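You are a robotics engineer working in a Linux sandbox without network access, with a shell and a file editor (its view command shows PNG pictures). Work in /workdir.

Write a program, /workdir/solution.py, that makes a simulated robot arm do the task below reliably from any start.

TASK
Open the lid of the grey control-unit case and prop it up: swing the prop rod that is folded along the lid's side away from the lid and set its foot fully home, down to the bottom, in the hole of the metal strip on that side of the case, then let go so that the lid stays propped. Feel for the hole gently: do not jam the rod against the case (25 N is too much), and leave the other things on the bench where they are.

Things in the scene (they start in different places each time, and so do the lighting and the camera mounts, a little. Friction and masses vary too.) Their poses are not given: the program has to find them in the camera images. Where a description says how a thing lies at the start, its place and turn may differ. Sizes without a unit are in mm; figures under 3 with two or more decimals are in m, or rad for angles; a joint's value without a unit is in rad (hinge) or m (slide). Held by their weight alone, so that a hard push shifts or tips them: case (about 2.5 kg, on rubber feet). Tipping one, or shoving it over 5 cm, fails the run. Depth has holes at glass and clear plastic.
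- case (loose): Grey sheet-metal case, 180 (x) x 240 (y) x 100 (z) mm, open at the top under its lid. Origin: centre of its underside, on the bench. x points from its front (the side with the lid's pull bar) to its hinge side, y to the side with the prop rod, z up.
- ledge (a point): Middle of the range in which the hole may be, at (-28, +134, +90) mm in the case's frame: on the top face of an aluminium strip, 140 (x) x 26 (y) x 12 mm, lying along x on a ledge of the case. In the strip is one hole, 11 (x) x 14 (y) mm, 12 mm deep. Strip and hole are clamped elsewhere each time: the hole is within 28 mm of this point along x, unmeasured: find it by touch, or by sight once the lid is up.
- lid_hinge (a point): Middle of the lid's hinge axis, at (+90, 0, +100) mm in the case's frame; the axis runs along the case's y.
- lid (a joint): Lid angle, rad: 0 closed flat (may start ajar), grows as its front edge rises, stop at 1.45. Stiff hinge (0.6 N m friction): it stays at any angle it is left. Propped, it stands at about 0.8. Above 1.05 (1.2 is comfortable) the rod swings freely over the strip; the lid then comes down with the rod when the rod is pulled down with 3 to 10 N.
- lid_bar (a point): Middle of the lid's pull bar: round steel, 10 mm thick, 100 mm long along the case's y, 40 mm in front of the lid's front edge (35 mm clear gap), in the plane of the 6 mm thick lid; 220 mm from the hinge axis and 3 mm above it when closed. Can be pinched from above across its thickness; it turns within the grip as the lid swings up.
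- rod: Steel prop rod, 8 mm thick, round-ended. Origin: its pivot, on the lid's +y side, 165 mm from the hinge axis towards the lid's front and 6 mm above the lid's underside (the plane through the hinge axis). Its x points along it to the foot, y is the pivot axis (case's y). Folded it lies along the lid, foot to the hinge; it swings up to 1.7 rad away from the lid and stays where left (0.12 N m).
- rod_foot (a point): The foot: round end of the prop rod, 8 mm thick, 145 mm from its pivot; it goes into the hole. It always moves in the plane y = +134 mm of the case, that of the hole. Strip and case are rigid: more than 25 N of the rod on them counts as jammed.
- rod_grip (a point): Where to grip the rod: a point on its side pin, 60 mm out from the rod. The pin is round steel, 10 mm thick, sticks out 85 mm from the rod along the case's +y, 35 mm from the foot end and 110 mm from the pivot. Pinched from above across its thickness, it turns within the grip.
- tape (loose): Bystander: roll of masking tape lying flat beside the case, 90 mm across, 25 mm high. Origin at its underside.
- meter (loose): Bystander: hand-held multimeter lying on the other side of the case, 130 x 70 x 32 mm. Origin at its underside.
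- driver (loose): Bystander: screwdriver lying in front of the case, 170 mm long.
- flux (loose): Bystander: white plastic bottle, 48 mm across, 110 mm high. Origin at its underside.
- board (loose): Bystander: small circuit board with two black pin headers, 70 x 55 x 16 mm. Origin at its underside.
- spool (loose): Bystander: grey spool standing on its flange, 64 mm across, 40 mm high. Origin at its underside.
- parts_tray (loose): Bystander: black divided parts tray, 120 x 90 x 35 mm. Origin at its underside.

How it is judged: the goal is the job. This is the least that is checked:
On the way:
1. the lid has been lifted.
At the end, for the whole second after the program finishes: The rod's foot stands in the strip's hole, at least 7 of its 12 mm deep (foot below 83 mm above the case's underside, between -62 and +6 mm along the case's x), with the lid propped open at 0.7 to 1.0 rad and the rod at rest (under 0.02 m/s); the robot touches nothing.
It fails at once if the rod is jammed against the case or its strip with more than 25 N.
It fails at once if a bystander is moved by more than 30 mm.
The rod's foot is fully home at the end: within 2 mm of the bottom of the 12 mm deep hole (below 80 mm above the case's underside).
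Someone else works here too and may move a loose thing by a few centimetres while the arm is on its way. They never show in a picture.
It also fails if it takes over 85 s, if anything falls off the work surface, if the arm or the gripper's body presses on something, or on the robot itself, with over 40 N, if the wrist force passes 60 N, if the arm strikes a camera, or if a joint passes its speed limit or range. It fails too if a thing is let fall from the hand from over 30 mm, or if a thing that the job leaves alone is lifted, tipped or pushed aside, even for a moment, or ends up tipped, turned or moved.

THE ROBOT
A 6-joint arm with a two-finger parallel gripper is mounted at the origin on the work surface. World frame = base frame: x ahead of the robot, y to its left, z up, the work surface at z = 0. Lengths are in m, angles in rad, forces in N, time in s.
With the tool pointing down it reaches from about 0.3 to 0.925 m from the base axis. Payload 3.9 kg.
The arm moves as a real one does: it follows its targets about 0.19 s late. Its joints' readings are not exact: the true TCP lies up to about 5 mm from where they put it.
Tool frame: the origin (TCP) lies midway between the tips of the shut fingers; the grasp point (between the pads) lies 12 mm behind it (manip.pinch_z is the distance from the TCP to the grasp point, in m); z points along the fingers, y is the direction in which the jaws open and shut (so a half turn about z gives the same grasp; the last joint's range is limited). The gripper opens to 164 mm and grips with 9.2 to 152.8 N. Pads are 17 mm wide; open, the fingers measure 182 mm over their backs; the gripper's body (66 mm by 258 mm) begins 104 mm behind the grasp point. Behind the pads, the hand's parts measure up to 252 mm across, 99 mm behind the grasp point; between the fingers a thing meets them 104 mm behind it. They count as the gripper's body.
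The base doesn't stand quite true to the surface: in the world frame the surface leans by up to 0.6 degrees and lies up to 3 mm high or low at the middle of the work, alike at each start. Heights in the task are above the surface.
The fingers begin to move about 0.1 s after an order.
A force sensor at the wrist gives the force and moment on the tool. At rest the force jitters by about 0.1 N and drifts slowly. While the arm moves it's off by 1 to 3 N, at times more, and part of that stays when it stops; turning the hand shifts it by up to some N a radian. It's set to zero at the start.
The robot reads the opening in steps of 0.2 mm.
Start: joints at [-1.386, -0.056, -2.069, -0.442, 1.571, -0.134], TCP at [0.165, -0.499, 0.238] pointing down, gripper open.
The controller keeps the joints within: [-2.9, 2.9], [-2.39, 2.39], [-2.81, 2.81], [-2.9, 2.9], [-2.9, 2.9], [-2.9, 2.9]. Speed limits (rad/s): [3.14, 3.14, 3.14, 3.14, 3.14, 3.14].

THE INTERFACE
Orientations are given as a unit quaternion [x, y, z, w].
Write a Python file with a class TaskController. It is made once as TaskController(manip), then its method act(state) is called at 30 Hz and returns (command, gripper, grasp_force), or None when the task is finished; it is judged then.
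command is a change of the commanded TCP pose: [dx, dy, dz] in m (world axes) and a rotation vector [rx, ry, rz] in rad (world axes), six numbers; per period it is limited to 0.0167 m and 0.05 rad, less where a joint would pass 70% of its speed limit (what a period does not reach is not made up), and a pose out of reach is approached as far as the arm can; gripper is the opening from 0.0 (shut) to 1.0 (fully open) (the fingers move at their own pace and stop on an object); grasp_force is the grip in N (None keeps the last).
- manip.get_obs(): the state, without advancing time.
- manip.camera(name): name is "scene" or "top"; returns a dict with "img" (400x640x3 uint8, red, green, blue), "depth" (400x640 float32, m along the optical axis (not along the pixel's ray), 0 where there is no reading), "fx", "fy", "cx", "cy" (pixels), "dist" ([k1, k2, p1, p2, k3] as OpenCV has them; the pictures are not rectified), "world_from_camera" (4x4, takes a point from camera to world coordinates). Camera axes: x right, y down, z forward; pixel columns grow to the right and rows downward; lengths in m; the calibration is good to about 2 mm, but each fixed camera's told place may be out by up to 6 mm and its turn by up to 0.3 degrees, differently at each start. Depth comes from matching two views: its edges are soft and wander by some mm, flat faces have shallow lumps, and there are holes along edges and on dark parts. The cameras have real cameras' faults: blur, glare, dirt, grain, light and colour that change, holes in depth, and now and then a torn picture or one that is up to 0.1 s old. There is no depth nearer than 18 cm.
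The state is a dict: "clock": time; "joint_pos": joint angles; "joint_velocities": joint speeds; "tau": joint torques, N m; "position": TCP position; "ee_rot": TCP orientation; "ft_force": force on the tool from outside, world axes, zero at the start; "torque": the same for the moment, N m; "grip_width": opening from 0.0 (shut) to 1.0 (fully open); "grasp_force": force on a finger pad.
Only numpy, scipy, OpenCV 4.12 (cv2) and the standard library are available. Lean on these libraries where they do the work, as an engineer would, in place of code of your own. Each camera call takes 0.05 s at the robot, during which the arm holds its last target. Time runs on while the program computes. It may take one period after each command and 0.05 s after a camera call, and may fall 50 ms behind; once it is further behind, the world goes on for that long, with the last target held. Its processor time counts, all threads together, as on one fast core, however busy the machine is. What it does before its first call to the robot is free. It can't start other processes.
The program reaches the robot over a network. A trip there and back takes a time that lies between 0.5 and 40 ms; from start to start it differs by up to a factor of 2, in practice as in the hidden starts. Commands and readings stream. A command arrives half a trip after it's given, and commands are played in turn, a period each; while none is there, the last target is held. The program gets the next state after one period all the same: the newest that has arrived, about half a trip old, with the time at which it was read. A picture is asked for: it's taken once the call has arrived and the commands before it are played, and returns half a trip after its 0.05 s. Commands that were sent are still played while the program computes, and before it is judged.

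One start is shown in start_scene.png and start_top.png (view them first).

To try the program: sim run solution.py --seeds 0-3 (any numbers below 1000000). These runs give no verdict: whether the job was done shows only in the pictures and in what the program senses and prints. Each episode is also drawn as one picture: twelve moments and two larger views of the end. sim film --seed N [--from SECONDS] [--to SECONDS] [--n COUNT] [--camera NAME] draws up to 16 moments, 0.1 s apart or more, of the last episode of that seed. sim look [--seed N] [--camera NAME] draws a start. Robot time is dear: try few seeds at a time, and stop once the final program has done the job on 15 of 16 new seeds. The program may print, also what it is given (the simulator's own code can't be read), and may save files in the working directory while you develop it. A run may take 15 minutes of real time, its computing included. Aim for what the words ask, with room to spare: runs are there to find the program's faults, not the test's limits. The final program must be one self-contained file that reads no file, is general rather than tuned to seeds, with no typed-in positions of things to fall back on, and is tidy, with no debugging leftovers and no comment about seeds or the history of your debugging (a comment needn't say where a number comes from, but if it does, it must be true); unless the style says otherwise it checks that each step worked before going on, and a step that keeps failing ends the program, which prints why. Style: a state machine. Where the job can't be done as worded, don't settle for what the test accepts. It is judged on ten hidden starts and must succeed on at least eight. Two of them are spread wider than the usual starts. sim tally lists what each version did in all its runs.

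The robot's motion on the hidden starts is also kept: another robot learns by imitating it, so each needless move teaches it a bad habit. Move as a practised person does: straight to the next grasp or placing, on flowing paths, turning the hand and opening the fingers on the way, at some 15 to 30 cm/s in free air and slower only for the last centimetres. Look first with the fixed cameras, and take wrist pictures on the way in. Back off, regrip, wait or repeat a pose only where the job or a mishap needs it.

View /workdir/start_scene.png

View /workdir/start_top.png

```bash
cd /workdir; ls -la; sim --help; sim run --help; sim look --help; sim film --help; nproc; python3 -V; python3 -c "import matplotlib"
```

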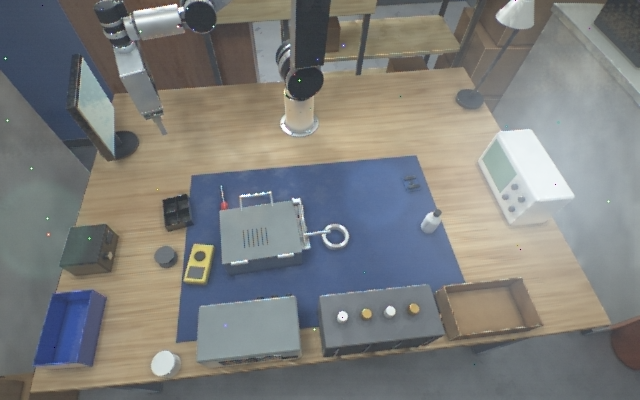

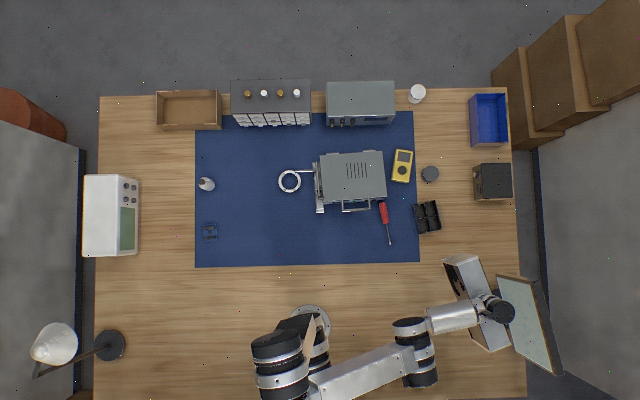

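```text
total 668
drwxr-xr-x  3 agent agent   4096 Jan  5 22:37 .
drwxr-xr-x 23 root  root    4096 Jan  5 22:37 ..
drwxr-xr-x  2 agent agent   4096 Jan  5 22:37 pics
-rw-r--r--  1 agent agent 308833 Jan  1  1970 start_scene.png
-rw-r--r--  1 agent agent 358513 Jan  1  1970 start_top.png
usage: sim [-h] {run,look,film,tally} ...

positional arguments:
  {run,look,film,tally}

options:
  -h, --help            show this help message and exit
usage: sim run [-h] [--seeds SEEDS] [--film] program

positional arguments:
  program

options:
  -h, --help     show this help message and exit
  --seeds SEEDS
  --film
usage: sim look [-h] [--seed SEED] [--camera CAMERA]

options:
  -h, --help       show this help message and exit
  --seed SEED
  --camera CAMERA
usage: sim film [-h] [--seed SEED] [--from START] [--to STOP] [--n N]
                [--camera CAMERA]

options:
  -h, --help       show this help message and exit
  --seed SEED
  --from START
  --to STOP
  --n N
  --camera CAMERA
4
Python 3.13.15
Traceback (most recent call last):
  File "<string>", line 1, in <module>
    import matplotlib
ModuleNotFoundError: No module named 'matplotlib'
```

```bash
cd /workdir; mkdir -p data; cat > grab.py <<'E'
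import numpy as np, pickle, time, os
class TaskController:
    def __init__(s, m): s.m=m
    def act(s, st):
        d={'state':st}
        print([a for a in dir(s.m) if not a.startswith('_')], s.m.pinch_z)
        print(st)
        for c in ('top','scene'):
            d[c]=[s.m.camera(c) for i in range(5)]
            print({k:v for k,v in d[c][0].items() if k not in('img','depth')})
        print(s.m.get_obs()['clock'])
        pickle.dump(d,open('/workdir/data/g%d.pkl'%(time.time()*1000),'wb'))
        return None
E
time sim run grab.py --seeds 0-5 | head -120; ls data pics
```

```text
seed 0: ran (1.81 s)
  peaks (forces smoothed over 0.04 s; joint_speed as a share of its limit): {'wrist_N': 0.04, 'joint_speed': 0.0}
  printed:
    ['MotionError', 'camera', 'get_obs', 'pinch_z'] 0.0115
    {'clock': 0.0, 'joint_pos': array([-1.38620441, -0.05623203, -2.06895764, -0.44137398,  1.57079624,
           -0.13420518]), 'joint_velocities': array([ 6.69545460e-04, -8.91466851e-04, -1.74555768e-03, -1.28154738e-03,
           -1.14382993e-03, -2.92239146e-05]), 'tau': array([ 2.07772135e-01, -3.11865496e+01,  3.32196520e+01, -7.81441477e+00,
            2.29169382e-02,  7.48603666e-03]), 'position': array([ 0.16450538, -0.49840893,  0.23833762]), 'ee_rot': array([ 8.10377811e-01, -5.85907609e-01, -2.01241886e-04, -1.91289042e-04]), 'ft_force': array([0., 0., 0.]), 'torque': array([-2.89823793e-05, -4.07791336e-04,  2.46677220e-04]), 'grasp_force': 0.0, 'grip_width': 0.9994392295501645}
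    {'fx': 386.4222222222222, 'fy': 386.5611111111111, 'cx': 321.1, 'cy': 199.57777777777778, 'dist': array([ 8.700e-03, -5.664e-02, -3.500e-04,  8.000e-05,  3.764e-02]), 'world_from_camera': array([[-7.34350912e-03, -9.95640827e-01,  9.29807286e-02,
             3.78815894e-01],
           [-9.99972249e-01,  7.42831482e-03,  5.66011648e-04,
            -6.71770168e-02],
           [-1.25423443e-03, -9.29739918e-02, -9.95667748e-01,
             1.54593907e+00],
           [ 0.00000000e+00,  0.00000000e+00,  0.00000000e+00,
             1.00000000e+00]])}
    {'fx': 326.06, 'fy': 324.72, 'cx': 300.79, 'cy': 206.64, 'dist': array([ 0.023, -0.038,  0.   ,  0.   ,  0.   ]), 'world_from_camera': array([[ 0.03833659,  0.85754811, -0.51297323,  1.0519614 ],
           [ 0.99923718, -0.02907625,  0.02606971, -0.07910009],
           [ 0.00744069, -0.51358135, -0.85800864,  1.02448484],
           [ 0.        ,  0.        ,  0.        ,  1.        ]])}
    0.5083
seed 1: ran (1.82 s)
  peaks (forces smoothed over 0.04 s; joint_speed as a share of its limit): {'wrist_N': 0.04, 'joint_speed': 0.0}
  printed:
    ['MotionError', 'camera', 'get_obs', 'pinch_z'] 0.0115
    {'clock': 0.0, 'joint_pos': array([-1.38620195, -0.05622978, -2.06896106, -0.44137642,  1.57079693,
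           -0.13419868]), 'joint_velocities': array([-0.00014093, -0.00032014, -0.0015727 , -0.00084254,  0.00111148,
            0.00099341]), 'tau': array([ 2.11803265e-01, -3.12109258e+01,  3.32288524e+01, -7.81165413e+00,
            4.34586816e-02,  1.73612037e-02]), 'position': array([ 0.16450665, -0.4984076 ,  0.23833513]), 'ee_rot': array([ 8.10376627e-01, -5.85909246e-01, -2.02174420e-04, -1.92652624e-04]), 'ft_force': array([0., 0., 0.]), 'torque': array([0.00472653, 0.00315084, 0.00178101]), 'grasp_force': 0.0, 'grip_width': 0.9994392295501645}
    {'fx': 386.4222222222222, 'fy': 386.5611111111111, 'cx': 321.1, 'cy': 199.57777777777778, 'dist': array([ 8.700e-03, -5.664e-02, -3.500e-04,  8.000e-05,  3.764e-02]), 'world_from_camera': array([[-0.02012978, -0.99475951,  0.10024124,  0.36150403],
           [-0.99977807,  0.02065097,  0.00416435, -0.05665773],
           [-0.00621261, -0.10013517, -0.99495445,  1.56718481],
           [ 0.        ,  0.        ,  0.        ,  1.        ]])}
    {'fx': 326.06, 'fy': 324.72, 'cx': 300.79, 'cy': 206.64, 'dist': array([ 0.023, -0.038,  0.   ,  0.   ,  0.   ]), 'world_from_camera': array([[ 0.09291232,  0.84546747, -0.52588218,  1.05440224],
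           [ 0.99564145, -0.07460329,  0.05596824, -0.10041712],
           [ 0.00808678, -0.52879024, -0.84871402,  0.98603244],
           [ 0.        ,  0.        ,  0.        ,  1.        ]])}
    0.5167
seed 2: ran (1.82 s)
  peaks (forces smoothed over 0.04 s; joint_speed as a share of its limit): {'wrist_N': 0.04, 'joint_speed': 0.0}
  printed:
    ['MotionError', 'camera', 'get_obs', 'pinch_z'] 0.0115
    {'clock': 0.0, 'joint_pos': array([-1.38619865, -0.0562297 , -2.06895948, -0.44137421,  1.57079426,
           -0.13419671]), 'joint_velocities': array([-0.00028709, -0.00105189,  0.00017344, -0.0003709 ,  0.00054358,
           -0.00089102]), 'tau': array([ 2.07838914e-01, -3.12273118e+01,  3.32189255e+01, -7.81478535e+00,
            2.46036909e-02, -1.33400626e-02]), 'position': array([ 0.1645075 , -0.49840725,  0.23833546]), 'ee_rot': array([ 8.10377018e-01, -5.85908704e-01, -2.03356321e-04, -1.91932065e-04]), 'ft_force': array([0., 0., 0.]), 'torque': array([-7.25576513e-05,  6.86662049e-04,  5.17807355e-04]), 'grasp_force': 0.0, 'grip_width': 0.9994392295501645}
    {'fx': 386.4222222222222, 'fy': 386.5611111111111, 'cx': 321.1, 'cy': 199.57777777777778, 'dist': array([ 8.700e-03, -5.664e-02, -3.500e-04,  8.000e-05,  3.764e-02]), 'world_from_camera': array([[ 0.01474628, -0.99511543,  0.09761055,  0.37298187],
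           [-0.99972226, -0.01646815, -0.0168581 , -0.03971572],
           [ 0.01838322, -0.09733484, -0.9950819 ,  1.57243176],
           [ 0.        ,  0.        ,  0.        ,  1.        ]])}
    {'fx': 326.06, 'fy': 324.72, 'cx': 300.79, 'cy': 206.64, 'dist': array([ 0.023, -0.038,  0.   ,  0.   ,  0.   ]), 'world_from_camera': array([[ 0.02769624,  0.85442182, -0.51884129,  1.07113836],
           [ 0.99958879, -0.02752907,  0.00802444, -0.07290713],
           [-0.00742697, -0.51885018, -0.85483292,  1.01009302],
           [ 0.        ,  0.        ,  0.        ,  1.        ]])}
    0.5167
seed 3: ran (1.82 s)
  peaks (forces smoothed over 0.04 s; joint_speed as a share of its limit): {'wrist_N': 0.04, 'joint_speed': 0.0}
  printed:
    ['MotionError', 'camera', 'get_obs', 'pinch_z'] 0.0115
    {'clock': 0.0, 'joint_pos': array([-1.38620103, -0.05623014, -2.06896194, -0.44137449,  1.57080024,
           -0.13419998]), 'joint_velocities': array([-4.80101847e-04,  5.88490668e-05, -4.43604873e-04, -1.37594067e-04,
           -3.98112168e-04, -6.15784201e-04]), 'tau': array([ 1.92280391e-01, -3.12548418e+01,  3.32147377e+01, -7.79393012e+00,
            3.33757246e-02, -2.61544241e-03]), 'position': array([ 0.16450792, -0.4984063 ,  0.23833441]), 'ee_rot': array([ 8.10377276e-01, -5.85908347e-01, -2.01924086e-04, -1.94694985e-04]), 'ft_force': array([0., 0., 0.]), 'torque': array([-0.00372094,  0.0005828 ,  0.00283656]), 'grasp_force': 0.0, 'grip_width': 0.9994392295501645}
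    {'fx': 386.4222222222222, 'fy': 386.5611111111111, 'cx': 321.1, 'cy': 199.57777777777778, 'dist': array([ 8.700e-03, -5.664e-02, -3.500e-04,  8.000e-05,  3.764e-02]), 'world_from_camera': array([[ 0.02329822, -0.99706547,  0.07292223,  0.3860192 ],
           [-0.99969533, -0.02264065,  0.00983122, -0.05651606],
           [-0.00815136, -0.07312906, -0.99728917,  1.57318016],
           [ 0.        ,  0.        ,  0.        ,  1.        ]])}
    {'fx': 326.06, 'fy': 324.72, 'cx': 300.79, 'cy': 206.64, 'dist': array([ 0.023, -0.038,  0.   ,  0.   ,  0.   ]), 'world_from_camera': array([[ 0.04591563,  0.85432121, -0.51771327,  1.07037375],
           [ 0.99894207, -0.04059012,  0.02161437, -0.08835103],
           [-0.00254843, -0.518158  , -0.85528112,  1.01133609],
           [ 0.        ,  0.        ,  0.        ,  1.        ]])}
    0.5167
seed 4: ran (1.82 s)
  peaks (forces smoothed over 0.04 s; joint_speed as a share of its limit): {'wrist_N': 0.04, 'joint_speed': 0.0}
  printed:
    ['MotionError', 'camera', 'get_obs', 'pinch_z'] 0.0115
    {'clock': 0.0, 'joint_pos': array([-1.38620138, -0.05622968, -2.06896018, -0.44137252,  1.57079745,
           -0.13420015]), 'joint_velocities': array([-4.46257227e-05, -2.49206093e-04, -9.05232344e-04, -1.31691565e-03,
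           -7.07524292e-04,  2.49567207e-04]), 'tau': array([ 2.04597030e-01, -3.12417350e+01,  3.32146544e+01, -7.80741358e+00,
            7.97915591e-03, -1.01220636e-02]), 'position': array([ 0.16450695, -0.4984067 ,  0.23833469]), 'ee_rot': array([ 8.10377224e-01, -5.85908419e-01, -2.03129382e-04, -1.93914229e-04]), 'ft_force': array([0., 0., 0.]), 'torque': array([ 0.00066007, -0.00123454,  0.00577705]), 'grasp_force': 0.0, 'grip_width': 0.9994392295501645}
    {'fx': 386.4222222222222, 'fy': 386.5611111111111, 'cx': 321.1, 'cy': 199.57777777777778, 'dist': array([ 8.700e-03, -5.664e-02, -3.500e-04,  8.000e-05,  3.764e-02]), 'world_from_camera': array([[ 0.01189195, -0.99465951,  0.10252336,  0.36259101],
           [-0.99983412, -0.01041358,  0.01494303, -0.06976912],
           [-0.01379559, -0.10268406, -0.99461835,  1.57053083],
           [ 0.        ,  0.        ,  0.        ,  1.        ]])}
    {'fx': 326.06, 'fy': 324.72, 'cx': 300.79, 'cy': 206.64, 'dist': array([ 0.023, -0.038,  0.   ,  0.   ,  0.   ]), 'world_from_camera': array([[ 0.05222045,  0.84048923, -0.53930592,  1.06794218],
           [ 0.99863169, -0.04545864,  0.02585083, -0.06326735],
           [-0.00278877, -0.53991793, -0.84171305,  1.01106191],
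           [ 0.        ,  0.        ,  0.        ,  1.        ]])}
    0.5167
seed 5: ran (1.82 s)
  peaks (forces smoothed over 0.04 s; joint_speed as a share of its limit): {'wrist_N': 0.04, 'joint_speed': 0.0}
  printed:
    ['MotionError', 'camera', 'get_obs', 'pinch_z'] 0.0115
    {'clock': 0.0, 'joint_pos': array([-1.38620085, -0.05623228, -2.06896082, -0.44137823,  1.57079791,
           -0.13420323]), 'joint_velocities': array([ 4.01939580e-04,  7.10182959e-04, -1.14325844e-03, -1.83983095e-03,
            1.94637088e-04, -4.76515252e-05]), 'tau': array([ 2.06435767e-01, -3.12758050e+01,  3.31960352e+01, -7.79884567e+00,
            2.98991600e-03,  8.70477351e-03]), 'position': array([ 0.16450763, -0.49840811,  0.23833697]), 'ee_rot': array([ 8.10378284e-01, -5.85906955e-01, -2.00185848e-04, -1.91437761e-04]), 'ft_force': array([0., 0., 0.]), 'torque': array([-0.00555978, -0.00195544, -0.00047433]), 'grasp_force': 0.0, 'grip_width': 0.9994392295501645}
    {'fx': 386.4222222222222, 'fy': 386.5611111111111, 'cx': 321.1, 'cy': 199.57777777777778, 'dist': array([ 8.700e-03, -5.664e-02, -3.500e-04,  8.000e-05,  3.764e-02]), 'world_from_camera': array([[-0.01606283, -0.99587491,  0.08930372,  0.37137499],
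           [-0.99981204,  0.01502792, -0.01224897, -0.04479205],
           [ 0.01085639, -0.08948369, -0.99592912,  1.5581854 ],
           [ 0.        ,  0.        ,  0.        ,  1.        ]])}
    {'fx': 326.06, 'fy': 324.72, 'cx': 300.79, 'cy': 206.64, 'dist': array([ 0.023, -0.038,  0.   ,  0.   ,  0.   ]), 'world_from_camera': array([[ 0.03754845,  0.85775763, -0.51268115,  1.058163  ],
           [ 0.99922048, -0.02597057,  0.0297314 , -0.09126925],
           [ 0.01218771, -0.51339787, -0.85806415,  1.01027031],
           [ 0.        ,  0.        ,  0.        ,  1.        ]])}
    0.5167
6 run
data:
g1799188699092.pkl
g1799188699282.pkl
g1799188699373.pkl
g1799188699521.pkl
g1799188704604.pkl
g1799188704607.pkl

pics:

real	0m12.348s
user	0m0.026s
sys	0m0.005s
```

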